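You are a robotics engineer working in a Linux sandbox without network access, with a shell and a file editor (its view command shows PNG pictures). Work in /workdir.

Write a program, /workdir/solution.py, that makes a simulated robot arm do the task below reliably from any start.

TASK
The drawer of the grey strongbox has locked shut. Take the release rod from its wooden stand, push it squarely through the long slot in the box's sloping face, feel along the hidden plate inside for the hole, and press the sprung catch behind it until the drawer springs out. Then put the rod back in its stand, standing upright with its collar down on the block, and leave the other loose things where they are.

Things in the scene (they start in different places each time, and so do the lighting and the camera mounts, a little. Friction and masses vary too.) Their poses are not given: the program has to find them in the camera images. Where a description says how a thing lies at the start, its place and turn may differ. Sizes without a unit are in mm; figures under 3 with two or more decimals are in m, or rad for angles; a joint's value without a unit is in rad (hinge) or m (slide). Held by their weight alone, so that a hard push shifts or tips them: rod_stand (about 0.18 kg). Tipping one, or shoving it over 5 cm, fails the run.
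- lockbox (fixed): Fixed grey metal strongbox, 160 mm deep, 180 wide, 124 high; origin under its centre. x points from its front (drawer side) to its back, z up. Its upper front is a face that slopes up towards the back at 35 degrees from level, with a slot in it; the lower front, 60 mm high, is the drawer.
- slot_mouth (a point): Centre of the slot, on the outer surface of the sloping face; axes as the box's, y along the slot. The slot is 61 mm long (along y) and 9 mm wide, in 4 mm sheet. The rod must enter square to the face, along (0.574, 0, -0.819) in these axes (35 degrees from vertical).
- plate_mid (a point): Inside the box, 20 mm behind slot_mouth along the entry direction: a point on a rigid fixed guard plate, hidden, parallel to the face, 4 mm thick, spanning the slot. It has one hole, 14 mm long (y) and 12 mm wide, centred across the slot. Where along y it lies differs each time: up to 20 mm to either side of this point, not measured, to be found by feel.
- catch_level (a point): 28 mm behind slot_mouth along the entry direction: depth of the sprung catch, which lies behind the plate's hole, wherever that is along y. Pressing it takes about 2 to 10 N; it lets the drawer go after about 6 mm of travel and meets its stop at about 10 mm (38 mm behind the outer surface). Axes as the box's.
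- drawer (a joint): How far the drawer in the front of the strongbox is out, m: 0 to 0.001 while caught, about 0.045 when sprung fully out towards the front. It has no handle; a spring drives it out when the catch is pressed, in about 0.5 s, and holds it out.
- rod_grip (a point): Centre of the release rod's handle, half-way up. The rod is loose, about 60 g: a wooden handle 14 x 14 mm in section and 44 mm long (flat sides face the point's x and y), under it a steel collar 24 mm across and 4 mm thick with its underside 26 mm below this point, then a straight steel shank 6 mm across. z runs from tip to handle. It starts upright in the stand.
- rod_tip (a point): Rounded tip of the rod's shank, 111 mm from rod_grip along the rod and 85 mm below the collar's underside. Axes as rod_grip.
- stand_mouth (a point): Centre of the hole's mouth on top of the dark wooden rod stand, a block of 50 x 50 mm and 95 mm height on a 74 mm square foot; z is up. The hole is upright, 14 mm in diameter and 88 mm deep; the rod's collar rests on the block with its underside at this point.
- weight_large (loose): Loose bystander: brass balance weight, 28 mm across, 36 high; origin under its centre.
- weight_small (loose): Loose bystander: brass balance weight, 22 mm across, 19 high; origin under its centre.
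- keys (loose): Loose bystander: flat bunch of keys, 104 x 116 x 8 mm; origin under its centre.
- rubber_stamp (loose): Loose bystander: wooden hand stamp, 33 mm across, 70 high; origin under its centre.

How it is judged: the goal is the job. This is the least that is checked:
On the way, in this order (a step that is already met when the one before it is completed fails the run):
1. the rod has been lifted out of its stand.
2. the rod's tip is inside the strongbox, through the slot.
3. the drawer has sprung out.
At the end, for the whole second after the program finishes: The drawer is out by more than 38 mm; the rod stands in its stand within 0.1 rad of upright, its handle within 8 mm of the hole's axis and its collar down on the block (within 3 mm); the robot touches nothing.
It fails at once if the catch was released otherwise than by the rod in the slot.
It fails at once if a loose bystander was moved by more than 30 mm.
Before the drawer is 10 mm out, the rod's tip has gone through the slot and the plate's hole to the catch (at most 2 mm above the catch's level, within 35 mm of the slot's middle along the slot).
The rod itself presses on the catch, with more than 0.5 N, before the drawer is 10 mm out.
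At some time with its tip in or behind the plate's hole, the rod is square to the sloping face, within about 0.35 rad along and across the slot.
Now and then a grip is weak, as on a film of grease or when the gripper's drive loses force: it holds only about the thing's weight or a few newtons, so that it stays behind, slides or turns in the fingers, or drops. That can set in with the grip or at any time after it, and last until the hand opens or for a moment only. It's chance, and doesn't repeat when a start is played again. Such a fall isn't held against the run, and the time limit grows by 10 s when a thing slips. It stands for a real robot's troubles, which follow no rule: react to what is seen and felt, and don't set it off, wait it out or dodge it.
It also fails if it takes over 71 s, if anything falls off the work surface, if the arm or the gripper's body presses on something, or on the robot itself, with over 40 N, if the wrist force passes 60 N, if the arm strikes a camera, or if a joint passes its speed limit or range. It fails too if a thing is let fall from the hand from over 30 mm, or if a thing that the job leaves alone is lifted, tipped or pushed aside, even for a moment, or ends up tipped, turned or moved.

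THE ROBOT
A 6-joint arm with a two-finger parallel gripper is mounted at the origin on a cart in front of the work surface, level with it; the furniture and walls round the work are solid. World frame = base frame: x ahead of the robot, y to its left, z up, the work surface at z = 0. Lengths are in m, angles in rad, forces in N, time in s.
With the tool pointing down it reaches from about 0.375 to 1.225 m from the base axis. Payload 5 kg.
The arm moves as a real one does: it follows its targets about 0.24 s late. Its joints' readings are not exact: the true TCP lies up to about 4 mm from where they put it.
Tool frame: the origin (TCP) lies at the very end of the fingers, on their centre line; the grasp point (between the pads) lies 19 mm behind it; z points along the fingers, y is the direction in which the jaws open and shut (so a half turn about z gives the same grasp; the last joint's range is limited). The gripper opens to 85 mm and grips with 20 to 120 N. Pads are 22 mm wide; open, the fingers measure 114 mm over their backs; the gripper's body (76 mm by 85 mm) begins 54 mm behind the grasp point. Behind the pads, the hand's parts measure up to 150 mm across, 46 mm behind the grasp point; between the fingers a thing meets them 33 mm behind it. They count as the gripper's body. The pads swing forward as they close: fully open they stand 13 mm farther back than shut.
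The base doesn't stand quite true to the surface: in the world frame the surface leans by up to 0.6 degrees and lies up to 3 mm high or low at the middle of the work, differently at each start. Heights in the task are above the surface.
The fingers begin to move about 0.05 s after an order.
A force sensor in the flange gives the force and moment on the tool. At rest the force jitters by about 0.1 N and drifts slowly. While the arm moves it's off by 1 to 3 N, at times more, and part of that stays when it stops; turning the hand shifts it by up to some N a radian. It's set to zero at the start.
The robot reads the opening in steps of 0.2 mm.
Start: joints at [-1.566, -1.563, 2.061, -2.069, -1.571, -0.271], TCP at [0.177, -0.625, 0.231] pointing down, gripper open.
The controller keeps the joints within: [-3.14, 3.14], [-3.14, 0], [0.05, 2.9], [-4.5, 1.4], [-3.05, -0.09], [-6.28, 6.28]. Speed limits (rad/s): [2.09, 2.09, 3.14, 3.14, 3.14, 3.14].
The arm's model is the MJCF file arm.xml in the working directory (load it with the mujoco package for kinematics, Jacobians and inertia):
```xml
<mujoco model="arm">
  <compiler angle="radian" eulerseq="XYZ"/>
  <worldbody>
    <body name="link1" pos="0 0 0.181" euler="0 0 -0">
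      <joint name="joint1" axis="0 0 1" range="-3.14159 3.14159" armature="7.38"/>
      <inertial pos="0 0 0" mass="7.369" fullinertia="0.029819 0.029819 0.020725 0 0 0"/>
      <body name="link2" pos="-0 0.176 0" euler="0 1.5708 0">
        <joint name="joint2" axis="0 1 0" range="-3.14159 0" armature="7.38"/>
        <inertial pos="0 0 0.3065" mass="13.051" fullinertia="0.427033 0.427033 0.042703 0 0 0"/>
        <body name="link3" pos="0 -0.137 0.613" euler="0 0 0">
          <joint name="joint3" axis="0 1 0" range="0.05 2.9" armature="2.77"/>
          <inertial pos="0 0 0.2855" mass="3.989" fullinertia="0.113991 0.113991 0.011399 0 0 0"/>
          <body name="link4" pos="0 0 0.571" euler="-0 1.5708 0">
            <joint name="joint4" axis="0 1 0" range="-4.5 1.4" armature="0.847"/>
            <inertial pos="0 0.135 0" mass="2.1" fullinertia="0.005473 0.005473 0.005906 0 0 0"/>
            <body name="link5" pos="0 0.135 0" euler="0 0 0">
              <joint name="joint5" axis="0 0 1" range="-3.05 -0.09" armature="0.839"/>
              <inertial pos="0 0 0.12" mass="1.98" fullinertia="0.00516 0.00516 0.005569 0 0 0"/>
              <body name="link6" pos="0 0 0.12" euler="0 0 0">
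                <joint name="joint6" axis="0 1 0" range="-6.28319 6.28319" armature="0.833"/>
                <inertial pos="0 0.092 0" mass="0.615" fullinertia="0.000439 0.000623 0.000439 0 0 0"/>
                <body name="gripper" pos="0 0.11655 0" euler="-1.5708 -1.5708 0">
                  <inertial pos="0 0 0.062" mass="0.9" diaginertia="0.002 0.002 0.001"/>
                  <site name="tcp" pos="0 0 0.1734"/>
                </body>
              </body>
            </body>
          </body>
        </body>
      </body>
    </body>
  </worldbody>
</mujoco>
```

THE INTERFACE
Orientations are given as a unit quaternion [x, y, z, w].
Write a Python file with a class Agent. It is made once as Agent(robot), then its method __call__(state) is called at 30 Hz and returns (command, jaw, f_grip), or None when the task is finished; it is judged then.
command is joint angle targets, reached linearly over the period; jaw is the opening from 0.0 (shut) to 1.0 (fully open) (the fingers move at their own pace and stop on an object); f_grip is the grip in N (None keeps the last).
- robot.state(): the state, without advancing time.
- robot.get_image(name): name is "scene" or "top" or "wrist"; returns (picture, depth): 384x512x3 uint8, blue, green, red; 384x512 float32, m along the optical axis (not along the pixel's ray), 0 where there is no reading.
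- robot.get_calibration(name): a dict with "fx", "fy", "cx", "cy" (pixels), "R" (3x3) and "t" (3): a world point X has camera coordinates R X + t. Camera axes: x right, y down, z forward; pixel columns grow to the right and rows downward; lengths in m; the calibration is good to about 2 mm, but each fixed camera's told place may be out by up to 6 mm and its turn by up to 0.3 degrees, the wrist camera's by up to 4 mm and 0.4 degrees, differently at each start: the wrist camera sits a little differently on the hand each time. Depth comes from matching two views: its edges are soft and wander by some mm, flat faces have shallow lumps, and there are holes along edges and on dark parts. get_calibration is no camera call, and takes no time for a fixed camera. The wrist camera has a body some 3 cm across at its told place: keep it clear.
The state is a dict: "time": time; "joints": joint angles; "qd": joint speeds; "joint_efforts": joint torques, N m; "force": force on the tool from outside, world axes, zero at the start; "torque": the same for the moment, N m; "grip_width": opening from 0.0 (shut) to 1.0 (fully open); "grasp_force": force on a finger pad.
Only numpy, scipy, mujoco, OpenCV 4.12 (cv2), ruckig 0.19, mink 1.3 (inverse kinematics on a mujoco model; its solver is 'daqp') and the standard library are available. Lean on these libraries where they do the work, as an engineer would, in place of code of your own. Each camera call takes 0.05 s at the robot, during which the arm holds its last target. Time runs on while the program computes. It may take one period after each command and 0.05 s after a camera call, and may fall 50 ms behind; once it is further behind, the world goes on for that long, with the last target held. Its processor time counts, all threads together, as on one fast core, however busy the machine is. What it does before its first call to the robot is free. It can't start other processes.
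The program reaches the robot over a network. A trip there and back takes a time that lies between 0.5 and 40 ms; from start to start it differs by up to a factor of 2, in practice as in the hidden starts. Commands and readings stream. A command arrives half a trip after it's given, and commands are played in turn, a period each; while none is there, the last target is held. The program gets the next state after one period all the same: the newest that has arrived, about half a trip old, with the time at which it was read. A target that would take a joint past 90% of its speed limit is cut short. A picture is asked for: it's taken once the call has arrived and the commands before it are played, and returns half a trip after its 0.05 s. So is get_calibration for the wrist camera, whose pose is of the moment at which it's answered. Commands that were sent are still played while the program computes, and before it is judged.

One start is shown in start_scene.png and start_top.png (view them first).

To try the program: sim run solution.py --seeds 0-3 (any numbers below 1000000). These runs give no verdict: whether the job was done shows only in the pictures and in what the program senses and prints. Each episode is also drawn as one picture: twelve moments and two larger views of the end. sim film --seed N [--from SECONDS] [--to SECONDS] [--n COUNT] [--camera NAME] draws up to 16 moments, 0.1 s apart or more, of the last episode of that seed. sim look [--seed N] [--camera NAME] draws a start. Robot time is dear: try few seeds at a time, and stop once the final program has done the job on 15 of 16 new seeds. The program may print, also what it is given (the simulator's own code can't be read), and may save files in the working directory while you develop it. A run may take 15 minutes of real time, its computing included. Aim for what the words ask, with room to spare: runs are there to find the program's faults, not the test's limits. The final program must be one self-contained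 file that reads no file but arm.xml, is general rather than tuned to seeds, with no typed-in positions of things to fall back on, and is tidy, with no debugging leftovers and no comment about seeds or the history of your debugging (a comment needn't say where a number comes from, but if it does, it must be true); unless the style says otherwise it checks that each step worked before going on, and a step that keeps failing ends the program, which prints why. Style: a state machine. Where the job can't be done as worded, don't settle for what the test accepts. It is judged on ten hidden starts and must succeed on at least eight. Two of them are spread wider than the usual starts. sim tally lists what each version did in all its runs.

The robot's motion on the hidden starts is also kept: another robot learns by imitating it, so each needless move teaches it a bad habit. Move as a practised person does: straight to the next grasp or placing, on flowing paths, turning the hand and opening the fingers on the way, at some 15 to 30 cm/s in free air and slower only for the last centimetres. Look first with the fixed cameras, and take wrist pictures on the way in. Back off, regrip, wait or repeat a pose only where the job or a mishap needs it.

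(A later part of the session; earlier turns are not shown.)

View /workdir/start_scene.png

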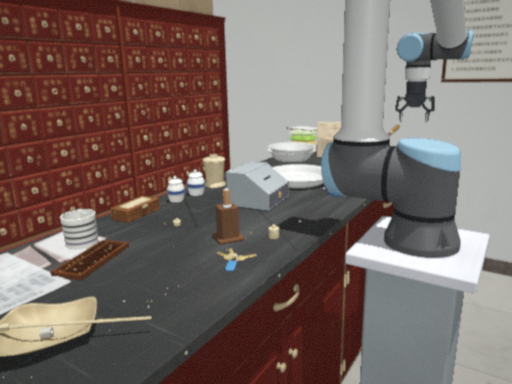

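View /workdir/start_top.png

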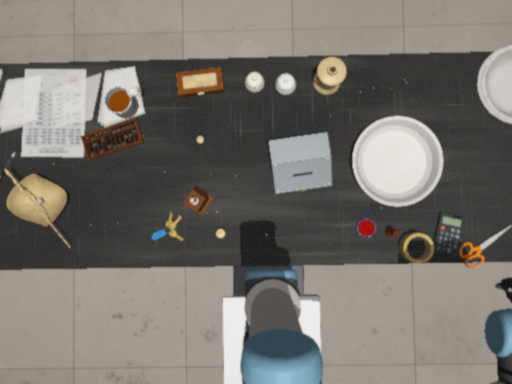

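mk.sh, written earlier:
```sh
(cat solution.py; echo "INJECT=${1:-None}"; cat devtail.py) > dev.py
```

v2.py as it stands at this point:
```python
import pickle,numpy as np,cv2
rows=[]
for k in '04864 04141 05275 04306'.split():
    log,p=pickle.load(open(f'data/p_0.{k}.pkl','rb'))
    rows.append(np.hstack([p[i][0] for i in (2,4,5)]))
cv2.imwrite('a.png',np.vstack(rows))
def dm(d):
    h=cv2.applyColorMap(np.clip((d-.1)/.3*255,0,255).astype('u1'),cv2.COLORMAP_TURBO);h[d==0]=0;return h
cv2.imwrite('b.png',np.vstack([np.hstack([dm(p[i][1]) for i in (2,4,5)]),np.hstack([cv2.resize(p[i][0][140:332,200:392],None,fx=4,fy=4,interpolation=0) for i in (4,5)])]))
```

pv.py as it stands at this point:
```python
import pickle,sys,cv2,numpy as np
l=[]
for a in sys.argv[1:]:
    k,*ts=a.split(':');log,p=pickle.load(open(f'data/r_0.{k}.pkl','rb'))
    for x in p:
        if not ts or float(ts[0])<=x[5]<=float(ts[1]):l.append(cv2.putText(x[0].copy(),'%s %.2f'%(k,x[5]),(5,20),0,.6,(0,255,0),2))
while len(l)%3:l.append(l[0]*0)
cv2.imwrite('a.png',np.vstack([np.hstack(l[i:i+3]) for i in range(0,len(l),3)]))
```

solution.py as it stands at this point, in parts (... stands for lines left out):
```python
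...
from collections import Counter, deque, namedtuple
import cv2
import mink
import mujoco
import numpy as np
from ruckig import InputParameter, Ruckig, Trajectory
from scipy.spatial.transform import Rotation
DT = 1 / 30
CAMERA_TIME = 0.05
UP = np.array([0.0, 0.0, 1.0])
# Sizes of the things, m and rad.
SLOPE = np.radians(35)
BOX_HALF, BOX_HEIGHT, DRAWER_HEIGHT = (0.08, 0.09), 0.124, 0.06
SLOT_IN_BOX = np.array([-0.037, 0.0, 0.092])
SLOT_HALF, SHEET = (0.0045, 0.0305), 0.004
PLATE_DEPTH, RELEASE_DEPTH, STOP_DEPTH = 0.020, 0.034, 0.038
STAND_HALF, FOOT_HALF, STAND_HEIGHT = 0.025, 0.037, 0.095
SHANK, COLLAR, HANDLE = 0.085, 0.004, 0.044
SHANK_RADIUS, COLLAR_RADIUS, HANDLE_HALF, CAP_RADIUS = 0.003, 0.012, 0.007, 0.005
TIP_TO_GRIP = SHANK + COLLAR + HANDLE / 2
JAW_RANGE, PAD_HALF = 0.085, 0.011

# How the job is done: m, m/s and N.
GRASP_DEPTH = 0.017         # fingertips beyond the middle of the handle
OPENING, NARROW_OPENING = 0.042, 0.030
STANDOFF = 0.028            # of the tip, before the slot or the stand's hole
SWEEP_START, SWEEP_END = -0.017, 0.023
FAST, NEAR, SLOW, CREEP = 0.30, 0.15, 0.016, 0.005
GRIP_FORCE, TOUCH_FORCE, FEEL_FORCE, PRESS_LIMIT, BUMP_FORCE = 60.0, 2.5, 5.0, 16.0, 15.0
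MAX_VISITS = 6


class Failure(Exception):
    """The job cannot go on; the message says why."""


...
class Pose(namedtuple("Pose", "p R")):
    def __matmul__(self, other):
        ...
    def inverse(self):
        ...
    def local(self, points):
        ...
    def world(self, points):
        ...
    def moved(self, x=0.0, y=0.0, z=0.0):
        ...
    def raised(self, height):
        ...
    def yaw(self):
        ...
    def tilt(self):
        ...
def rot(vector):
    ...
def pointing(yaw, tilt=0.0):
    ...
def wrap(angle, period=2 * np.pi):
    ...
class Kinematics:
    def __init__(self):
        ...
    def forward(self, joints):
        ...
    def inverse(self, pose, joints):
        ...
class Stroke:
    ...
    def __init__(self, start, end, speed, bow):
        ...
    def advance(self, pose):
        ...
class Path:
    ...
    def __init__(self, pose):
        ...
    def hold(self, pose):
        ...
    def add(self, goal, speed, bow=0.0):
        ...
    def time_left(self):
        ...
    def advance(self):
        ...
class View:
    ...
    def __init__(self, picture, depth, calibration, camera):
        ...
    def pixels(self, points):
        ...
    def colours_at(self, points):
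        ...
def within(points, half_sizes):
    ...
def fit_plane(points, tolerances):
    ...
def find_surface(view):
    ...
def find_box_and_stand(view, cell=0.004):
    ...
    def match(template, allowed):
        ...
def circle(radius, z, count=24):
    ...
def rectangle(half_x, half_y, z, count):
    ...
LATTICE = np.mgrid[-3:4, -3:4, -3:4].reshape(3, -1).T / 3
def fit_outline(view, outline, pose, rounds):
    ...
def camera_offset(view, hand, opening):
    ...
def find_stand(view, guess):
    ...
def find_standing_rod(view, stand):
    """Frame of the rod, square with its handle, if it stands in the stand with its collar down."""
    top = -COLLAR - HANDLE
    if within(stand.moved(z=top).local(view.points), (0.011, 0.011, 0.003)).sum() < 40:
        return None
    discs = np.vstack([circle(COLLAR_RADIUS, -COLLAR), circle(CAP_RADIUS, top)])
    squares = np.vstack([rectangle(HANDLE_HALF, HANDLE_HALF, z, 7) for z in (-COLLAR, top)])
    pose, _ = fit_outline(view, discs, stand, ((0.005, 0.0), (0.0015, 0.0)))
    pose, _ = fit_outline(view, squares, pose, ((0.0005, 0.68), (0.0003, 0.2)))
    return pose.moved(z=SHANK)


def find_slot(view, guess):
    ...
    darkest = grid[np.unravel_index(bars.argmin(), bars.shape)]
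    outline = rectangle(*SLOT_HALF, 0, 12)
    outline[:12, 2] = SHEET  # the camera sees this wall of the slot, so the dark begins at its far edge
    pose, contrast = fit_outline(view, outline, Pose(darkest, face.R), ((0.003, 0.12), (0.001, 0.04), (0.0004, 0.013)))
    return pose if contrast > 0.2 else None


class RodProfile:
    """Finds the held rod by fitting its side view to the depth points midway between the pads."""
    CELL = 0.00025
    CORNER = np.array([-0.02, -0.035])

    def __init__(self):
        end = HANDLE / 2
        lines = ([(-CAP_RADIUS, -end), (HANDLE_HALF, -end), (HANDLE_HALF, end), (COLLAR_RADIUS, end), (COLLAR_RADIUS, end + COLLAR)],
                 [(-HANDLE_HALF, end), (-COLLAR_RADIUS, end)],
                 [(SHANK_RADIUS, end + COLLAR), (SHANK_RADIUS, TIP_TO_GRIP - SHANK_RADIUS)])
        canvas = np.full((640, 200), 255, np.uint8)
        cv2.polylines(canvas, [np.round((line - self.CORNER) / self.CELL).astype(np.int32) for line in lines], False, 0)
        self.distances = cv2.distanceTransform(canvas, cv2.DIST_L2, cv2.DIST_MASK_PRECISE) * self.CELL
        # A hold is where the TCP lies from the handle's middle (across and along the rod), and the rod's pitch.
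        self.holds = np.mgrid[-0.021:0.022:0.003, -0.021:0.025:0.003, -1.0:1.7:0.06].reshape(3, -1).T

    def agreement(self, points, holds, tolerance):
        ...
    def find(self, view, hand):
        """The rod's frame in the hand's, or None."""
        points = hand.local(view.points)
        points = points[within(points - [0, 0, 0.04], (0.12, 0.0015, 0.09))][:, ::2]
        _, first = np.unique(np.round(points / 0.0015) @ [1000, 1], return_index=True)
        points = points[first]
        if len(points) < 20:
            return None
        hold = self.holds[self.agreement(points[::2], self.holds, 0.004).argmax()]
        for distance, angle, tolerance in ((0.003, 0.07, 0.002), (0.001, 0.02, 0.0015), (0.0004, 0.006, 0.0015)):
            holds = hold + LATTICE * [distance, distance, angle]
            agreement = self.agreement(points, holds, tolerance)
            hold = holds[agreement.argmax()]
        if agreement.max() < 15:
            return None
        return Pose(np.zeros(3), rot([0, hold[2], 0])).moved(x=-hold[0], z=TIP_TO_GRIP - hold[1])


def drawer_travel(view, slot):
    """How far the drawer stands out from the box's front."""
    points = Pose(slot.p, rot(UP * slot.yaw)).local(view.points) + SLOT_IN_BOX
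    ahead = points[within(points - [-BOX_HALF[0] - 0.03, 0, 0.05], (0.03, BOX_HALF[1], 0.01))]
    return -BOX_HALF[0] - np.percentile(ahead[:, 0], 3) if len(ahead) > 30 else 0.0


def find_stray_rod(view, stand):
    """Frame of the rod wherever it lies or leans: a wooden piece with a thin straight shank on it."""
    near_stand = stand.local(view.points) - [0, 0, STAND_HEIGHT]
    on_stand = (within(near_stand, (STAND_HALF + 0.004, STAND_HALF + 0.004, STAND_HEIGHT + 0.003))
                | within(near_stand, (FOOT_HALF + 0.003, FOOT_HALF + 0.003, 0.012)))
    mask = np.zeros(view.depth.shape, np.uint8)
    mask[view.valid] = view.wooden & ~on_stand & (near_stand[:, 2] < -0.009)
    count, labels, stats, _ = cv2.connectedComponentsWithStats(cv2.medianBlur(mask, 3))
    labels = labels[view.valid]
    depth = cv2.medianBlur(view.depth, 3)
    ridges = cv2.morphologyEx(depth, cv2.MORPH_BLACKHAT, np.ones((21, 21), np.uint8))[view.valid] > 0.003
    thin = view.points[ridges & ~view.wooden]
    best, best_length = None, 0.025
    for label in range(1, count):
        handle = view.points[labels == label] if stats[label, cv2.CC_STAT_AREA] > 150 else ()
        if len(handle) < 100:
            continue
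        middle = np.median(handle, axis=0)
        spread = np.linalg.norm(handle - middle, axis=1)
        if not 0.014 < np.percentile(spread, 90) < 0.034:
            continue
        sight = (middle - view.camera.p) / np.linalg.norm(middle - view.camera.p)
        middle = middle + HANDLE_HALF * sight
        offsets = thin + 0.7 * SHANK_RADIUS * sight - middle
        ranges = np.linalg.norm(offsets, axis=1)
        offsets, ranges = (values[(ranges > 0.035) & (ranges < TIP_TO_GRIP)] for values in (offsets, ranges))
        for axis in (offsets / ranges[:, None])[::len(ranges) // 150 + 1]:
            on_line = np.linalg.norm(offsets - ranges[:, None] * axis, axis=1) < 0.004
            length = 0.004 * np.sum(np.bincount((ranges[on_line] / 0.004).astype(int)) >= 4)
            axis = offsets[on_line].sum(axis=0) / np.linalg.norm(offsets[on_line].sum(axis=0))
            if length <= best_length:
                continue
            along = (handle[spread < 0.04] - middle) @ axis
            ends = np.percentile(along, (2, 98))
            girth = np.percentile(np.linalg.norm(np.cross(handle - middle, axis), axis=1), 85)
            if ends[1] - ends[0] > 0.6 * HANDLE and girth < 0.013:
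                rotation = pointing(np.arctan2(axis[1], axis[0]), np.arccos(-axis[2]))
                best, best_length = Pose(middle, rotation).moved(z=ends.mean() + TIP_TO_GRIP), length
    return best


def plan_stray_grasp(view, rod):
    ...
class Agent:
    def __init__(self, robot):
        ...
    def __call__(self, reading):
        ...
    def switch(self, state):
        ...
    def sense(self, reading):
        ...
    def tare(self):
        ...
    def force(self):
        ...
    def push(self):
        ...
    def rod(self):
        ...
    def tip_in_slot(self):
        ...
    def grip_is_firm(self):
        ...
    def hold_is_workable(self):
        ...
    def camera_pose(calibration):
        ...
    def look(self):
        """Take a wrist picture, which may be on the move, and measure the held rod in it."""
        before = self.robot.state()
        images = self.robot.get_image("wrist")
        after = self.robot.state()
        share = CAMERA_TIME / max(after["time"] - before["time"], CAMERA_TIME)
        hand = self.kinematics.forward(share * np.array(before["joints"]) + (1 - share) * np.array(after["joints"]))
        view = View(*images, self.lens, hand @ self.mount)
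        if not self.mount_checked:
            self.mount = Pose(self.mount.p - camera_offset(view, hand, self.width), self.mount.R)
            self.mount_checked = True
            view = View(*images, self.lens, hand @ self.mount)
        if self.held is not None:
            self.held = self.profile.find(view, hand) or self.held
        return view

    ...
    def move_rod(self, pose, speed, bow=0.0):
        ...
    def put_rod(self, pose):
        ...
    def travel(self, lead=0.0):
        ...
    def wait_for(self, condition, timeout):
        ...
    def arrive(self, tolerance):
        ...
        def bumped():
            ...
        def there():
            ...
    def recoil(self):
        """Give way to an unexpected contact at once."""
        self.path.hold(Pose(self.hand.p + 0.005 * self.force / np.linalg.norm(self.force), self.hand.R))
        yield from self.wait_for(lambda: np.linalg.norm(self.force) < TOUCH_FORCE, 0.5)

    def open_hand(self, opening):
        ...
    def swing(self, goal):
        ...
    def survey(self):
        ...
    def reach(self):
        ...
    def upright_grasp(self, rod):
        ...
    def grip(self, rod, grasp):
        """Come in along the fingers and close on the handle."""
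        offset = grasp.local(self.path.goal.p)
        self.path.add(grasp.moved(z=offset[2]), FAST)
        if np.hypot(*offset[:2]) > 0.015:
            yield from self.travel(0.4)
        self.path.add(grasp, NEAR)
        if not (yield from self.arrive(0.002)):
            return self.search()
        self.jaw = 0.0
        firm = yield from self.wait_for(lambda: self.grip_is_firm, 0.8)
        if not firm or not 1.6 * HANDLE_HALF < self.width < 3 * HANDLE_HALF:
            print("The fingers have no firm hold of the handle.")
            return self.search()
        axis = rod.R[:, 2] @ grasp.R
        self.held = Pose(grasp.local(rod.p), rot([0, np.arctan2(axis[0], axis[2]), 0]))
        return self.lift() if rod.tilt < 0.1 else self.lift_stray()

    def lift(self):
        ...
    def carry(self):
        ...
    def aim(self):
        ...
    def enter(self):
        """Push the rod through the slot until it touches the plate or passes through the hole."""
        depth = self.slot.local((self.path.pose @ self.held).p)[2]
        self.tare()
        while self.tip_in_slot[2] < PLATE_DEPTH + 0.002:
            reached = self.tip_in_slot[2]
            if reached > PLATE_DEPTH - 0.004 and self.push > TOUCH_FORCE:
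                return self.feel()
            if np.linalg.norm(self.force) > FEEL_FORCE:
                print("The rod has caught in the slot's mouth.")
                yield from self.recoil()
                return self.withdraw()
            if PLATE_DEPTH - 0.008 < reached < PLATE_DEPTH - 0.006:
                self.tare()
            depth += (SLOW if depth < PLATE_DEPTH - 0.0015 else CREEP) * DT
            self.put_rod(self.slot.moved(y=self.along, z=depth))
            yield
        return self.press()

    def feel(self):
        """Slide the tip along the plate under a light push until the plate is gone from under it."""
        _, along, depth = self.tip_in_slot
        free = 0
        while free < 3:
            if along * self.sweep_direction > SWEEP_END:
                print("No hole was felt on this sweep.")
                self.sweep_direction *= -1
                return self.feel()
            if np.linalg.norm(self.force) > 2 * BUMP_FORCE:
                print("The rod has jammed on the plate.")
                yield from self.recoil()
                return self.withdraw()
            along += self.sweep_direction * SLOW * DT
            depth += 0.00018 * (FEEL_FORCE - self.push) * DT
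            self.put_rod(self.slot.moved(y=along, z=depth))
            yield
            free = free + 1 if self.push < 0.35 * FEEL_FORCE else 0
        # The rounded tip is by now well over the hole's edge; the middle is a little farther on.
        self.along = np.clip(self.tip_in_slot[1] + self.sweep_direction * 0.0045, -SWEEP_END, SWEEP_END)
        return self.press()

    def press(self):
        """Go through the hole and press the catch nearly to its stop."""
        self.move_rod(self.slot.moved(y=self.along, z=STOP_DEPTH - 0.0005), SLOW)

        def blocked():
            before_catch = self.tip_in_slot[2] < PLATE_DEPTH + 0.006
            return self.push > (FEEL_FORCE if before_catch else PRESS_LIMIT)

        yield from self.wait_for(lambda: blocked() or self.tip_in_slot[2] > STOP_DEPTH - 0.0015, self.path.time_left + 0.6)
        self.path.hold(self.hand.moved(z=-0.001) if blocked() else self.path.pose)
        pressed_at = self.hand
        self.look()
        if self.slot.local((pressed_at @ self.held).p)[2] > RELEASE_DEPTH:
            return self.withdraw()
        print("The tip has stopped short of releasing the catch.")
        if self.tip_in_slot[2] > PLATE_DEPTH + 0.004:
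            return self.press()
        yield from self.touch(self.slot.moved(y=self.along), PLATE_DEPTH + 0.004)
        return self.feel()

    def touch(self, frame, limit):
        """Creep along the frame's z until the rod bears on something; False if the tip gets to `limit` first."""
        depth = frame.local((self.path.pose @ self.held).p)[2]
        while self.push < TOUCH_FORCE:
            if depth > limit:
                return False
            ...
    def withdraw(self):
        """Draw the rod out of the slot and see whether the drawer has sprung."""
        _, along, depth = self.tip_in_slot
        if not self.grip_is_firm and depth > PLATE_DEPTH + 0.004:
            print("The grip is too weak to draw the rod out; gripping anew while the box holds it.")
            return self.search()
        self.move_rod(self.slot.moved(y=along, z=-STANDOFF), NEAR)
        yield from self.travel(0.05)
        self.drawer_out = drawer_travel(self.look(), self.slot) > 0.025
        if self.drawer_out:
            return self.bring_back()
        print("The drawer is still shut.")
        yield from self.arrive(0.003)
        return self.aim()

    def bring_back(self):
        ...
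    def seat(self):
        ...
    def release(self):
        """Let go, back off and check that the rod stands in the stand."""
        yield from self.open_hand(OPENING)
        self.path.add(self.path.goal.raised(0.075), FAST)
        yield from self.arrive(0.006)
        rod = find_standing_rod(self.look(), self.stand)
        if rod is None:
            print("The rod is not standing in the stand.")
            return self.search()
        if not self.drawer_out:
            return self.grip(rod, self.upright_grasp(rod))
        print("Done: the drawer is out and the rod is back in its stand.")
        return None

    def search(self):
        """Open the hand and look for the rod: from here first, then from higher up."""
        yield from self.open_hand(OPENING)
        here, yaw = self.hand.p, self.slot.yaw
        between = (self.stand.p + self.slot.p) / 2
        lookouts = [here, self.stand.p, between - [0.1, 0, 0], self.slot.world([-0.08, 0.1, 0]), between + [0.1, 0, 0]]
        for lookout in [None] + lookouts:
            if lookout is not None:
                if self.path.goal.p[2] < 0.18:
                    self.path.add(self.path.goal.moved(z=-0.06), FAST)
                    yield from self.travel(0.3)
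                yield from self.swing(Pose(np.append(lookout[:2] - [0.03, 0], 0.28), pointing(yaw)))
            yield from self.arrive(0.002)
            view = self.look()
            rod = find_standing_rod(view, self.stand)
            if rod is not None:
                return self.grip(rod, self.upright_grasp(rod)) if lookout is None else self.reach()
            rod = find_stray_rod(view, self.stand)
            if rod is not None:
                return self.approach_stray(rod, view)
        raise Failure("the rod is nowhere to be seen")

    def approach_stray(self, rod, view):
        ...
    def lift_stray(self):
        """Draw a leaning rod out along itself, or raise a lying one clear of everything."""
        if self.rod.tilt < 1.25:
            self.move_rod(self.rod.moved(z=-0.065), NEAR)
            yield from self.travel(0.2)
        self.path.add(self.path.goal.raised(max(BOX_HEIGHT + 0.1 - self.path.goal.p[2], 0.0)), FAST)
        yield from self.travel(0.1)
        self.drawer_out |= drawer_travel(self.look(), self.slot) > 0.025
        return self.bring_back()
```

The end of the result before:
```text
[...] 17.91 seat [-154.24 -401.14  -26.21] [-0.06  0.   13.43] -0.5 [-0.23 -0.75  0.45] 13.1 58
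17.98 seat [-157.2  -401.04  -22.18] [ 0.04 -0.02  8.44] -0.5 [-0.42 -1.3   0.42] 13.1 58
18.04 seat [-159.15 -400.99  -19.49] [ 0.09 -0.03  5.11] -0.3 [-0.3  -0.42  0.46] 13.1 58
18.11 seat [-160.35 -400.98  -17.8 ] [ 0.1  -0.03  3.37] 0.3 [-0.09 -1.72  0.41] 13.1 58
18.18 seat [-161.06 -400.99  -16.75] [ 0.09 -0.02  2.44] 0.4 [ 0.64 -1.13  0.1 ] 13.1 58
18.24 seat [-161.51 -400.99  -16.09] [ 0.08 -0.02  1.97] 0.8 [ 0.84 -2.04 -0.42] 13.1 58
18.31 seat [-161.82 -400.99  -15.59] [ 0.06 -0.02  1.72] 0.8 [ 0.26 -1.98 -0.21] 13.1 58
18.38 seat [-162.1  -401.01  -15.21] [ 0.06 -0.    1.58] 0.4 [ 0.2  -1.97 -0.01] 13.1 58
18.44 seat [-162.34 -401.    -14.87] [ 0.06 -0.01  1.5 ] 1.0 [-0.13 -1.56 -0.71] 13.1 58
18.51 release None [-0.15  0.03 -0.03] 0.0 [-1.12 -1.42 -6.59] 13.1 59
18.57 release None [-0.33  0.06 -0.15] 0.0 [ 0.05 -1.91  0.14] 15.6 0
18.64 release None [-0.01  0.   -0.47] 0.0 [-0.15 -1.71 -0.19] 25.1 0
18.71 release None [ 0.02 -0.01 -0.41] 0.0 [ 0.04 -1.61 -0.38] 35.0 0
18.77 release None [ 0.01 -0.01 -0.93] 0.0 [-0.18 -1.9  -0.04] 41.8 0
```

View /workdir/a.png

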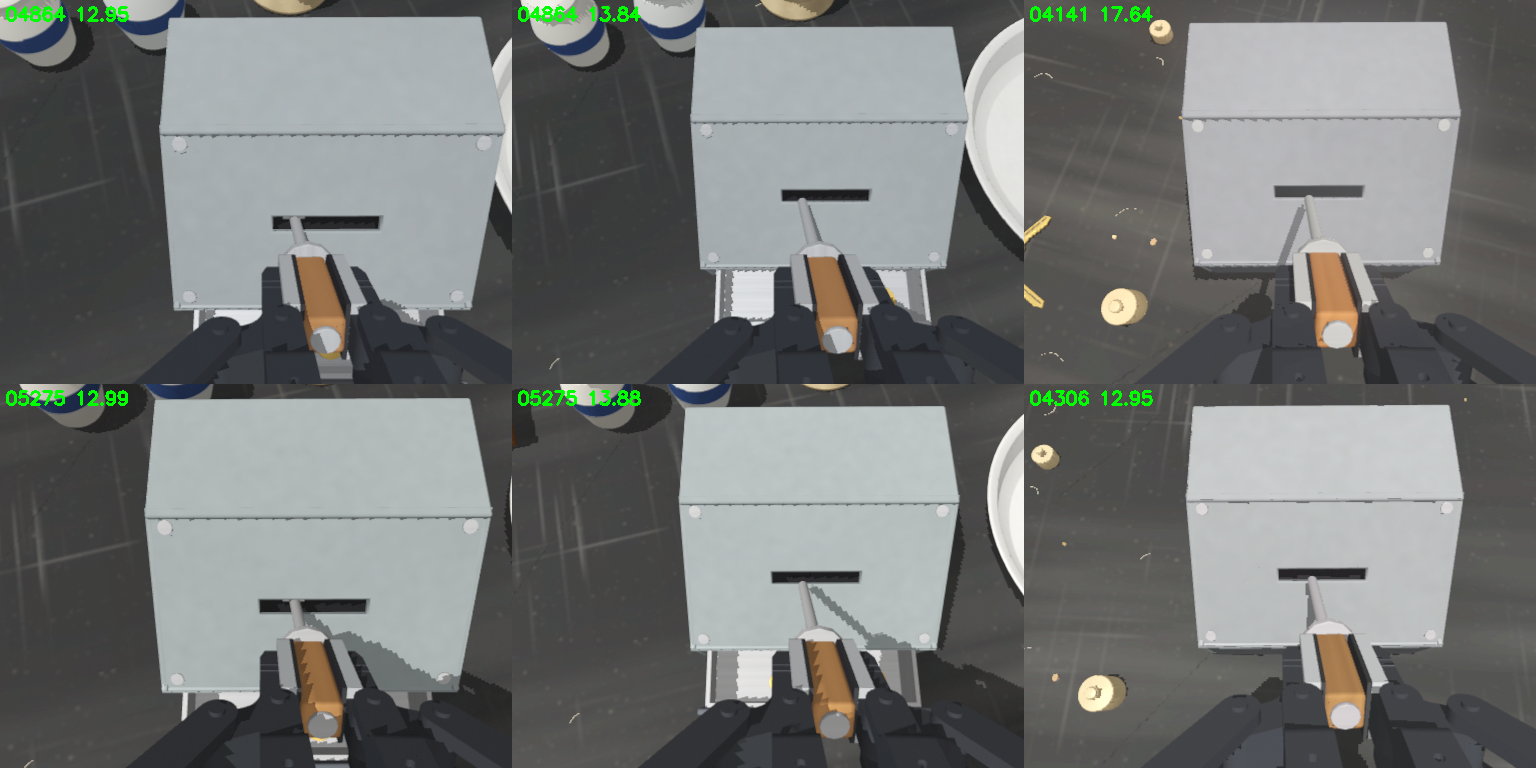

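```bash
cd /workdir; cat > ed.py <<'E'
import re
s=open('solution.py').read()
def rep(a,b):
    global s
    assert s.count(a)==1,(s.count(a),a)
    s=s.replace(a,b)
def between(a,b,new):
    global s
    i=s.index(a);j=s.index(b,i) if b else len(s)
    s=s[:i]+new+s[j:]
def save(): open('solution.py','w').write(s)
E
cat > e1.py <<'E'
from ed import *
rep("SHANK, COLLAR, HANDLE = 0.085, 0.004, 0.044","SHANK, COLLAR, HANDLE, CAP = 0.085, 0.004, 0.044, 0.002")
rep("circle(CAP_RADIUS, top)","circle(CAP_RADIUS, top - CAP)")
rep("""[(-CAP_RADIUS, -end), (HANDLE_HALF, -end), (HANDLE_HALF, end), (COLLAR_RADIUS, end), (COLLAR_RADIUS, end + COLLAR)],""",
"""[(-CAP_RADIUS, -end - CAP), (CAP_RADIUS, -end - CAP), (HANDLE_HALF, -end + 0.001), (HANDLE_HALF, end),
                  (COLLAR_RADIUS, end), (COLLAR_RADIUS, end + COLLAR)],""")
rep("""        _, first = np.unique(np.round(points / 0.0015) @ [1000, 1], return_index=True)
        points = points[first]
        if len(points) < 20:
            return None
""","""        _, cells, counts = np.unique(np.round(points / 0.002) @ [1000, 1], return_inverse=True, return_counts=True)
        if np.sum(counts > 1) < 15:
            return None
        points = np.column_stack([np.bincount(cells, values) / counts for values in points.T])[counts > 1]
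""")
rep("if agreement.max() < 15:","if agreement.max() < 10:")
rep("FAST, NEAR, SLOW, CREEP = 0.30, 0.15, 0.016, 0.005","FAST, NEAR, SLOW, CREEP = 0.30, 0.15, 0.015, 0.004")
rep("MAX_VISITS = 6","HAND_STIFFNESS, ARM_STIFFNESS = 24e3, 48e3   # N/m along the rod, measured against the plate\nMAX_VISITS = 6")
between("def drawer_travel","def find_stray_rod",'''def drawer_is_out(view, slot):
    """Whether the drawer's sides show well ahead of the box's front."""
    hand = cv2.dilate((view.valid & (view.depth < 0.19)).astype(np.uint8), np.ones((15, 15), np.uint8))
    points = Pose(slot.p, rot(UP * slot.yaw)).local(view.points[hand[view.valid] == 0]) + SLOT_IN_BOX
    return within(points - [-BOX_HALF[0] - 0.03, 0, 0.045], (0.018, BOX_HALF[1], 0.018)).sum() > 50


''')
rep("self.drawer_out = drawer_travel(self.look(), self.slot) > 0.025","self.drawer_out = drawer_is_out(self.look(), self.slot)")
rep("self.drawer_out |= drawer_travel(self.look(), self.slot) > 0.025","self.drawer_out |= drawer_is_out(self.look(), self.slot)")
rep("PLATE_DEPTH - 0.0015 else","PLATE_DEPTH - 0.002 else")
rep("while self.tip_in_slot[2] < PLATE_DEPTH + 0.002:","while self.tip_in_slot[2] < PLATE_DEPTH + 0.0015:")
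rep("""            depth += 0.00018 * (FEEL_FORCE - self.push) * DT
""","""            plate = self.tip_in_slot[2] - self.push / HAND_STIFFNESS
            depth += 0.5 * (plate + FEEL_FORCE / HAND_STIFFNESS + FEEL_FORCE / ARM_STIFFNESS - depth)
""")
between("        self.along = np.clip","    def touch",'''        self.along = np.clip(self.tip_in_slot[1] + self.sweep_direction * 0.0045, -SWEEP_END, SWEEP_END)
        if (yield from self.touch(self.slot.moved(y=self.along), depth + 0.002)):
            return self.feel()
        return self.press()

    def press(self):
        """Go through the hole and press the catch nearly to its stop."""
        def blocked():
            before_catch = self.tip_in_slot[2] < PLATE_DEPTH + 0.0065
            return self.push > (FEEL_FORCE if before_catch else PRESS_LIMIT)

        def home():
            return self.tip_in_slot[2] > STOP_DEPTH - 0.0015

        self.move_rod(self.slot.moved(y=self.along, z=STOP_DEPTH - 0.0005), SLOW)
        yield from self.wait_for(lambda: blocked() or home(), self.path.time_left + 0.6)
        deepest = self.hand
        if blocked():
            yield from self.recoil()
        self.look()
        depth = self.slot.local((deepest @ self.held).p)[2]
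        if depth > RELEASE_DEPTH + 0.001:
            return self.withdraw()
        print("The tip has stopped short of releasing the catch.")
        if depth < PLATE_DEPTH + 0.004 and (yield from self.touch(self.slot.moved(y=self.along), PLATE_DEPTH + 0.003)):
            return self.feel()
        return self.press()

''')
rep("""        yield from self.open_hand(OPENING)
        self.path.add(self.path.goal.raised(0.075), FAST)
""","""        if not self.drawer_out and self.hand.tilt < 0.2:
            return self.search()
        yield from self.open_hand(OPENING)
        self.path.add(self.path.goal.raised(0.075), FAST)
""")
rep("if np.hypot(*offset[:2]) > 0.015:","if np.hypot(*offset[:2]) > 0.015 or abs(grasp.tilt - self.hand.tilt) > 0.2:")
rep("""        self.path.hold(Pose(self.hand.p + 0.005 * self.force / np.linalg.norm(self.force), self.hand.R))
""","""        self.path.hold(Pose(self.hand.p + 0.003 * self.force / np.linalg.norm(self.force), self.hand.R))
""")
save()
E
python e1.py; sed -i 's/drawer_travel/drawer_is_out/' devtail.py
cat > t1.py <<'E'
import pickle,time
from solution import *
np.set_printoptions(precision=1,suppress=True,linewidth=170)
P=RodProfile()
for k in '04864 04141 05275 04306'.split():
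    log,p=pickle.load(open(f'data/r_0.{k}.pkl','rb'))
    for x in p:
        t=time.time();v=View(*x[:3],Pose(*x[3]));h=Pose(*x[3])@Pose(*x[4]).inverse();slot=Pose(*x[7]);t1=time.time();r=P.find(v,h);t2=time.time()
        hand = cv2.dilate((v.valid & (v.depth < 0.19)).astype(np.uint8), np.ones((15, 15), np.uint8))
        pts = Pose(slot.p, rot(UP * slot.yaw)).local(v.points[hand[v.valid] == 0]) + SLOT_IN_BOX
        q=pts[within(pts - [-.11, 0, 0.045], (0.018, .09, 0.018))]
        print(k,x[5],r and (r.p*1e3,round(np.degrees(r.R[0,2]),1)),len(q),np.histogram(q[:,1],9,(-.09,.09))[0],round(t1-t,3),round(t2-t1,3))
E
python t1.py
```

```text
04864 4.3333 None 0 [0 0 0 0 0 0 0 0 0] 0.02 0.009
04864 8.3167 (array([-1.8,  0. , 94.2]), np.float64(-0.5)) 0 [0 0 0 0 0 0 0 0 0] 0.01 0.012
04864 9.2 (array([-2.2,  0. , 94.2]), np.float64(-0.8)) 0 [0 0 0 0 0 0 0 0 0] 0.006 0.026
04864 12.95 (array([-2. ,  0. , 94.3]), np.float64(-0.7)) 252 [  0   0   0 117 135   0   0   0   0] 0.004 0.015
04864 13.8417 (array([-2. ,  0. , 94.3]), np.float64(-0.7)) 548 [376   0   0   0   0   0   0   0 172] 0.005 0.016
04864 15.8917 (array([-1.7,  0. , 94.3]), np.float64(-0.6)) 0 [0 0 0 0 0 0 0 0 0] 0.005 0.011
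04864 19.9417 (array([ 30.5,   0. , 115.2]), np.float64(24.6)) 0 [0 0 0 0 0 0 0 0 0] 0.004 0.01
04141 4.45 None 0 [0 0 0 0 0 0 0 0 0] 0.006 0.004
04141 6.25 (array([22.9,  0. , 99.4]), np.float64(0.5)) 0 [0 0 0 0 0 0 0 0 0] 0.006 0.014
04141 9.075 (array([ 25. ,   0. , 134.5]), np.float64(15.0)) 0 [0 0 0 0 0 0 0 0 0] 0.004 0.01
04141 12.8083 (array([-0.1,  0. , 94.2]), np.float64(-0.5)) 0 [0 0 0 0 0 0 0 0 0] 0.005 0.011
04141 13.6833 (array([-0.2,  0. , 94.3]), np.float64(-0.5)) 0 [0 0 0 0 0 0 0 0 0] 0.008 0.015
04141 16.6667 (array([ 0.2,  0. , 94.1]), np.float64(-0.2)) 0 [0 0 0 0 0 0 0 0 0] 0.005 0.022
04141 17.6417 (array([-0.5,  0. , 94.1]), np.float64(-0.7)) 0 [0 0 0 0 0 0 0 0 0] 0.008 0.014
04141 19.5583 (array([-0.1,  0. , 94.1]), np.float64(-0.5)) 0 [0 0 0 0 0 0 0 0 0] 0.004 0.01
04141 23.525 (array([ 22.7,   0. , 134.7]), np.float64(12.8)) 0 [0 0 0 0 0 0 0 0 0] 0.007 0.009
05275 4.2167 None 0 [0 0 0 0 0 0 0 0 0] 0.005 0.004
05275 8.1 (array([ 0.1,  0. , 94. ]), np.float64(0.1)) 0 [0 0 0 0 0 0 0 0 0] 0.004 0.013
05275 8.9833 (array([ 0.1,  0. , 94. ]), np.float64(0.0)) 0 [0 0 0 0 0 0 0 0 0] 0.005 0.027
05275 12.9917 (array([ 0.1,  0. , 93.9]), np.float64(0.1)) 306 [  0   0   0 226  80   0   0   0   0] 0.007 0.017
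05275 13.875 (array([-0.1,  0. , 93.9]), np.float64(-0.1)) 652 [408   0   0   0   0   0   0   0 244] 0.004 0.02
05275 15.825 (array([-0.3,  0. , 94. ]), np.float64(-0.2)) 0 [0 0 0 0 0 0 0 0 0] 0.007 0.011
05275 19.7083 (array([  4.5,   0. , 115.1]), np.float64(0.5)) 0 [0 0 0 0 0 0 0 0 0] 0.004 0.01
04306 4.225 None 0 [0 0 0 0 0 0 0 0 0] 0.004 0.004
04306 8.0917 (array([ 0.2,  0. , 95.7]), np.float64(0.4)) 0 [0 0 0 0 0 0 0 0 0] 0.005 0.011
04306 8.8917 (array([-0.,  0., 95.]), np.float64(0.2)) 0 [0 0 0 0 0 0 0 0 0] 0.007 0.019
04306 11.9833 (array([-0.6,  0. , 94.8]), np.float64(0.0)) 0 [0 0 0 0 0 0 0 0 0] 0.005 0.018
04306 12.95 (array([-0.8,  0. , 95. ]), np.float64(-0.2)) 0 [0 0 0 0 0 0 0 0 0] 0.005 0.016
04306 14.8917 (array([-0.7,  0. , 94.9]), np.float64(-0.1)) 0 [0 0 0 0 0 0 0 0 0] 0.005 0.01
04306 18.9917 (array([ 23. ,   0. , 134.8]), np.float64(14.2)) 0 [0 0 0 0 0 0 0 0 0] 0.007 0.009
```

```bash
cd /workdir; cat > e2.py <<'E'
from ed import *
between("class RodProfile","def drawer_is_out",'''def on_stand(points, stand):
    local = stand.moved(z=STAND_HEIGHT).local(points)
    return (within(local, (STAND_HALF + 0.004, STAND_HALF + 0.004, STAND_HEIGHT + 0.002))
            | within(local, (FOOT_HALF + 0.003, FOOT_HALF + 0.003, 0.012)))


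class RodProfile:
    """Finds the held rod by fitting its side view to the depth points midway between the pads.

    A hold is where the TCP lies from the handle's middle, across and along the rod, and the rod's pitch.
    """
    CELL = 0.00025
    CORNER = (-0.02, -0.035)

    def __init__(self):
        end = HANDLE / 2
        self.wood = self.distance_map([[(CAP_RADIUS, -end - 0.001), (HANDLE_HALF, -end + 0.001), (HANDLE_HALF, end)]])
        self.steel = self.distance_map([[(-CAP_RADIUS, -end - CAP), (CAP_RADIUS, -end - CAP)],
                                        [(HANDLE_HALF, end), (COLLAR_RADIUS, end), (COLLAR_RADIUS, end + COLLAR)],
                                        [(-HANDLE_HALF, end), (-COLLAR_RADIUS, end)],
                                        [(SHANK_RADIUS, end + COLLAR), (SHANK_RADIUS, TIP_TO_GRIP - SHANK_RADIUS)]])
        self.holds = np.mgrid[-0.018:0.019:0.003, -0.021:0.028:0.003, -1.0:1.7:0.06].reshape(3, -1).T

    def distance_map(self, lines):
        canvas = np.full((640, 200), 255, np.uint8)
        cv2.polylines(canvas, [np.round(np.subtract(line, self.CORNER) / self.CELL).astype(np.int32) for line in lines], False, 0)
        return cv2.distanceTransform(canvas, cv2.DIST_L2, cv2.DIST_MASK_PRECISE) * self.CELL

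    def agreement(self, layers, holds, tolerance):
        across, along, pitch = holds.astype(np.float32).T[..., None]
        total = np.zeros(len(holds))
        for distances, (x, z) in layers:
            u = (np.cos(pitch) * x - np.sin(pitch) * z + across - self.CORNER[0]) / self.CELL
            v = (np.sin(pitch) * x + np.cos(pitch) * z + along - self.CORNER[1]) / self.CELL
            distance = cv2.remap(distances, u, v, cv2.INTER_LINEAR, borderValue=1.0)
            total += np.maximum(1 - (distance / tolerance) ** 2, 0).sum(axis=1)
        return total

    def find(self, view, hand, stand):
        """The rod's frame in the hand's, or None."""
        local = hand.local(view.points)
        chosen = np.flatnonzero(within(local - [0, 0, 0.04], (0.12, 0.0015, 0.09)))
        chosen = chosen[~on_stand(view.points[chosen], stand)]
        layers = []
        for distances, material in ((self.wood, view.wooden[chosen]), (self.steel, ~view.wooden[chosen])):
            points = local[chosen[material]][:, ::2]
            _, cells, counts = np.unique(np.round(points / 0.002) @ [1000, 1], return_inverse=True, return_counts=True)
            if np.any(counts > 1):
                means = np.float32([np.bincount(cells, values) / counts for values in points.T])
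                layers.append((distances, means[:, counts > 1]))
        hold = self.holds[self.agreement(layers, self.holds, 0.004).argmax()]
        for distance, angle, tolerance in ((0.003, 0.07, 0.002), (0.001, 0.02, 0.0015), (0.0004, 0.006, 0.0015)):
            holds = hold + LATTICE * [distance, distance, angle]
            agreement = self.agreement(layers, holds, tolerance)
            hold = holds[agreement.argmax()]
        if agreement.max() < 10:
            return None
        return Pose(np.zeros(3), rot([0, hold[2], 0])).moved(x=-hold[0], z=TIP_TO_GRIP - hold[1])


''')
between("    near_stand = stand.local","    count, labels",'''    raised = stand.local(view.points)[:, 2] < STAND_HEIGHT - 0.009
    mask = np.zeros(view.depth.shape, np.uint8)
    mask[view.valid] = view.wooden & raised & ~on_stand(view.points, stand)
''')
rep("self.profile.find(view, hand)","self.profile.find(view, hand, self.stand)")
save()
E
python e2.py; sed -i 's/P.find(v,h)/P.find(v,h,Pose(*x[6]))/' t1.py; python t1.py | grep 04141; sh mk.sh; sim run dev.py --seeds 3-8 | grep -v -e drawn -e camera_off
```

```text
04141 4.45 None 0 [0 0 0 0 0 0 0 0 0] 0.008 0.004
04141 6.25 (array([-0. ,  0. , 95.5]), np.float64(0.1)) 0 [0 0 0 0 0 0 0 0 0] 0.006 0.021
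04141 9.075 (array([ 17.8,   0. , 113.9]), np.float64(18.2)) 0 [0 0 0 0 0 0 0 0 0] 0.004 0.01
04141 12.8083 (array([-0.1,  0. , 94.1]), np.float64(-0.6)) 0 [0 0 0 0 0 0 0 0 0] 0.004 0.015
04141 13.6833 (array([-0.2,  0. , 94.2]), np.float64(-0.5)) 0 [0 0 0 0 0 0 0 0 0] 0.005 0.033
04141 16.6667 (array([-0.,  0., 94.]), np.float64(-0.3)) 0 [0 0 0 0 0 0 0 0 0] 0.005 0.026
04141 17.6417 (array([-0.5,  0. , 94.1]), np.float64(-0.7)) 0 [0 0 0 0 0 0 0 0 0] 0.005 0.033
04141 19.5583 (array([-0.1,  0. , 94.1]), np.float64(-0.5)) 0 [0 0 0 0 0 0 0 0 0] 0.006 0.016
04141 23.525 None 0 [0 0 0 0 0 0 0 0 0] 0.006 0.01
seed 3: ran (24.88 s, 0.23 s of it while the program computed)
  peaks (forces smoothed over 0.04 s; joint_speed as a share of its limit): {'wrist_N': 10.88, 'joint_speed': 0.55}
  printed:
    key 0.04306
    0.01 reach 
          find_stand (array([512.3, 350.6,  96.2]), 82.3, 0.0)
          find_standing_rod (array([511.8, 350.2,  11.2]), 95.3, 0.0)
    4.23 grip 
    5.77 lift 
    6.50 carry 
    8.10 aim 
          held [-0.   0.  95.5] 0.2
          find_slot (array([508.3, -49.8,  92.5]), 2.6, 35.7)
          held [-0.1  0.  95.5] 0.2
          find_slot (array([507.6, -50.8,  92. ]), 2.6, 35.5)
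    8.87 enter 
    11.69 press [ -0.1 -17.   21.5]
          held [-0.  0. 95.] 0.2
    The tip has stopped short of releasing the catch.
    12.99 feel [  0.  -17.   21.2]
    14.69 press [-0.1  1.6 22.7]
          held [ 0.2  0.  95.7] 0.3
    15.93 withdraw [ 0.3  1.9 37.3]
          held [ 0.4  0.  95.3] 0.5
          drawer_is_out 1000.0
    16.80 bring_back 
    18.82 seat 
          held [-0.   0.  95.5] 0.2
          find_stand (array([506.8, 345.8,  96.3]), 91.0, 0.0)
    22.22 release 
          find_standing_rod (array([507.2, 345.9,  11.3]), 91.0, 0.0)
    Done: the drawer is out and the rod is back in its stand.
    23.45 None 
seed 4: ran (23.92 s, 0.28 s of it while the program computed)
  peaks (forces smoothed over 0.04 s; joint_speed as a share of its limit): {'wrist_N': 11.28, 'joint_speed': 0.45}
  printed:
    key 0.04485
    0.02 reach 
          find_stand (array([445.3, 261.3,  96.3]), 27.6, 0.0)
          find_standing_rod (array([444.8, 261.3,  11.3]), 57.4, 0.0)
    3.88 grip 
    5.47 lift 
    6.20 carry 
    7.20 aim 
          held [-0.8  0.  95.7] -0.3
          find_slot (array([655. ,  61. ,  92.6]), -14.7, 34.8)
          held [-1.1  0.  95.7] -0.5
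          find_slot (array([655.4,  60.2,  92.9]), -14.7, 34.8)
    8.15 enter 
    11.01 press [ -0.  -17.   21.6]
          held [-0.9  0.  95.7] -0.3
    The tip has stopped short of releasing the catch.
    12.38 feel [ -0.  -17.   21.6]
    14.32 press [-0.1  4.4 23.2]
          held [-1.3  0.  95.7] -0.6
    15.52 withdraw [-0.3  4.5 36.5]
          held [-1.1  0.  95.7] -0.5
          drawer_is_out 1000.0
    16.40 bring_back 
    17.82 seat 
          held [-1.1  0.  95.5] -0.5
          find_stand (array([446.1, 261.8,  96.3]), 27.7, 0.0)
    21.20 release 
          find_standing_rod (array([446.4, 261.7,  11.3]), -15.1, 0.0)
    Done: the drawer is out and the rod is back in its stand.
    22.47 None 
seed 5: ran (23.87 s, 0.33 s of it while the program computed)
  peaks (forces smoothed over 0.04 s; joint_speed as a share of its limit): {'wrist_N': 8.7, 'joint_speed': 0.34}
  printed:
    key 0.04430
    0.02 reach 
          find_stand (array([563.1, 342.5,  95.2]), 10.4, 0.0)
          find_standing_rod (array([562.7, 342.3,  10.2]), 32.5, 0.0)
    4.29 grip 
    5.87 lift 
    6.60 carry 
    7.73 WEAK 13.6
    7.83 weak ends 60.0
    8.33 aim 
          held [-3.9  0.  96.5] -1.2
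          find_slot (array([ 657.3, -122.9,   88.5]), -8.0, 35.4)
          held [-3.9  0.  97.4] -1.3
          find_slot (array([ 657.2, -120.8,   88.7]), -8.0, 35.1)
    9.22 enter 
    11.86 feel [ -0.  -17.   21.1]
    13.72 press [-0.1  3.5 22.8]
          held [-3.6  0.  96.9] -1.1
    14.96 withdraw [ 0.4  3.7 36.2]
          held [-3.7  0.  97.5] -1.2
          drawer_is_out 1000.0
    15.92 bring_back 
    18.11 seat 
          held [-4.3  0.  96.9] -1.6
          find_stand (array([562.9, 343.3,  95.2]), 10.0, 0.0)
    21.19 release 
          find_standing_rod (array([563.7, 342.8,  10.2]), -6.8, 0.0)
    Done: the drawer is out and the rod is back in its stand.
    22.43 None 
seed 6: ran (21.92 s, 0.25 s of it while the program computed)
  peaks (forces smoothed over 0.04 s; joint_speed as a share of its limit): {'wrist_N': 11.6, 'joint_speed': 0.39}
  printed:
    key 0.01537
    0.02 reach 
          find_stand (array([482.7, 331.3, 101.1]), 59.5, 0.0)
          find_standing_rod (array([483.2, 331.3,  16.1]), 76.3, 0.0)
    4.15 grip 
    5.70 lift 
    6.43 carry 
    7.70 aim 
          held [-2.6  0.  94.2] -0.6
          find_slot (array([564.2,  13.3,  96.9]), -4.8, 34.7)
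          held [-2.4  0.  94.2] -0.5
          find_slot (array([563.2,  12.4,  96.7]), -4.8, 34.7)
    8.55 enter 
    11.06 feel [ -0.  -17.   20.3]
    12.22 press [-0.1 -6.6 21.7]
          held [-2.4  0.  94.3] -0.3
    13.53 withdraw [ 0.2 -6.4 36.6]
          held [-2.6  0.  94.3] -0.6
          drawer_is_out 1000.0
    14.47 bring_back 
    16.12 seat 
          held [-2.6  0.  94.3] -0.5
          find_stand (array([482.6, 331.7, 101.1]), 59.3, 0.0)
    19.20 release 
          find_standing_rod (array([484.3, 331.5,  16.1]), 85.3, 0.0)
    Done: the drawer is out and the rod is back in its stand.
    20.47 None 
seed 7: ran (27.76 s, 0.17 s of it while the program computed)
  peaks (forces smoothed over 0.04 s; joint_speed as a share of its limit): {'wrist_N': 7.38, 'joint_speed': 0.32}
  printed:
    key 0.01961
    0.02 reach 
          find_stand (array([575.5, 323.8, 100. ]), 76.8, 0.0)
          find_standing_rod (array([575. , 323.9,  15. ]), 80.6, 0.0)
    4.23 grip 
    5.78 lift 
    The grip has gone weak over the stand.
    6.04 seat 
          held [ 2.3  0.  94.3] 0.8
          find_stand (array([575.5, 324.5, 100.2]), 76.6, 0.0)
    6.04 WEAK 10.3
    7.95 release 
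    7.95 search 
    7.95 weak ends 1.6
          find_standing_rod (array([576.6, 323.5,  15. ]), 80.6, 0.0)
    8.18 grip 
    8.93 lift 
    The grip has gone weak over the stand.
    9.46 seat 
          held [ 0.7  0.  94.1] 0.7
          find_stand (array([575.5, 324.7, 101.7]), 76.0, 0.0)
    9.46 WEAK 15.0
    11.34 release 
    11.34 search 
    11.34 weak ends 8.7
          find_standing_rod (array([575.8, 323.8,  15. ]), 80.6, 0.0)
    11.57 grip 
    12.26 lift 
    12.99 carry 
    14.43 aim 
          held [-0.6  0.  94.2] 0.2
          find_slot (array([637.8, -57.9,  94.3]), -9.7, 35.4)
          held [-1.2  0.  94.1] -0.2
          find_slot (array([636.6, -56.2,  94.3]), -9.3, 35.2)
    15.28 enter 
    18.07 press [ -0.1 -17.   21.6]
          held [-1.   0.  94.1] 0.1
    19.38 withdraw [  0.3 -17.   36.6]
          held [-0.5  0.  94.2] 0.1
          drawer_is_out 1000.0
    20.26 bring_back 
    22.04 seat 
          held [-1.4  0.  94.1] -0.2
          find_stand (array([575.5, 324.8,  99.9]), 76.6, 0.0)
    25.09 release 
          find_standing_rod (array([575.6, 324.1,  14.9]), 80.4, 0.0)
    Done: the drawer is out and the rod is back in its stand.
    26.32 None 
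seed 8: ran (22.89 s, 0.24 s of it while the program computed)
  peaks (forces smoothed over 0.04 s; joint_speed as a share of its limit): {'wrist_N': 11.78, 'joint_speed': 0.44}
  printed:
    key 0.04040
    0.02 reach 
          find_stand (array([475.4, 288.5,  96.1]), 72.3, 0.0)
          find_standing_rod (array([474.7, 289. ,  11.1]), 85.3, 0.0)
    4.01 grip 
    5.59 lift 
    6.33 carry 
    7.72 aim 
          held [ 0.   0.  94.2] -0.2
          find_slot (array([592.5, -49.8,  93.8]), 9.7, 35.0)
          held [ 0.4  0.  94.2] -0.0
          find_slot (array([591.1, -47.3,  93.2]), 9.5, 34.7)
    8.57 enter 
    11.28 feel [  0.  -17.   20.9]
    13.08 press [-0.1  2.4 22.5]
          held [ 0.6  0.  94.2] 0.1
    14.35 withdraw [ 0.2  2.7 36.7]
          held [ 0.6  0.  94.3] 0.2
          drawer_is_out 1000.0
    15.28 bring_back 
    17.12 seat 
          held [ 0.2  0.  94.2] -0.1
          find_stand (array([475.2, 288.2,  96.5]), 72.0, 0.0)
    20.27 release 
          find_standing_rod (array([475.7, 287.4,  11.5]), 101.8, 0.0)
    Done: the drawer is out and the rod is back in its stand.
    21.50 None 
6 run
```

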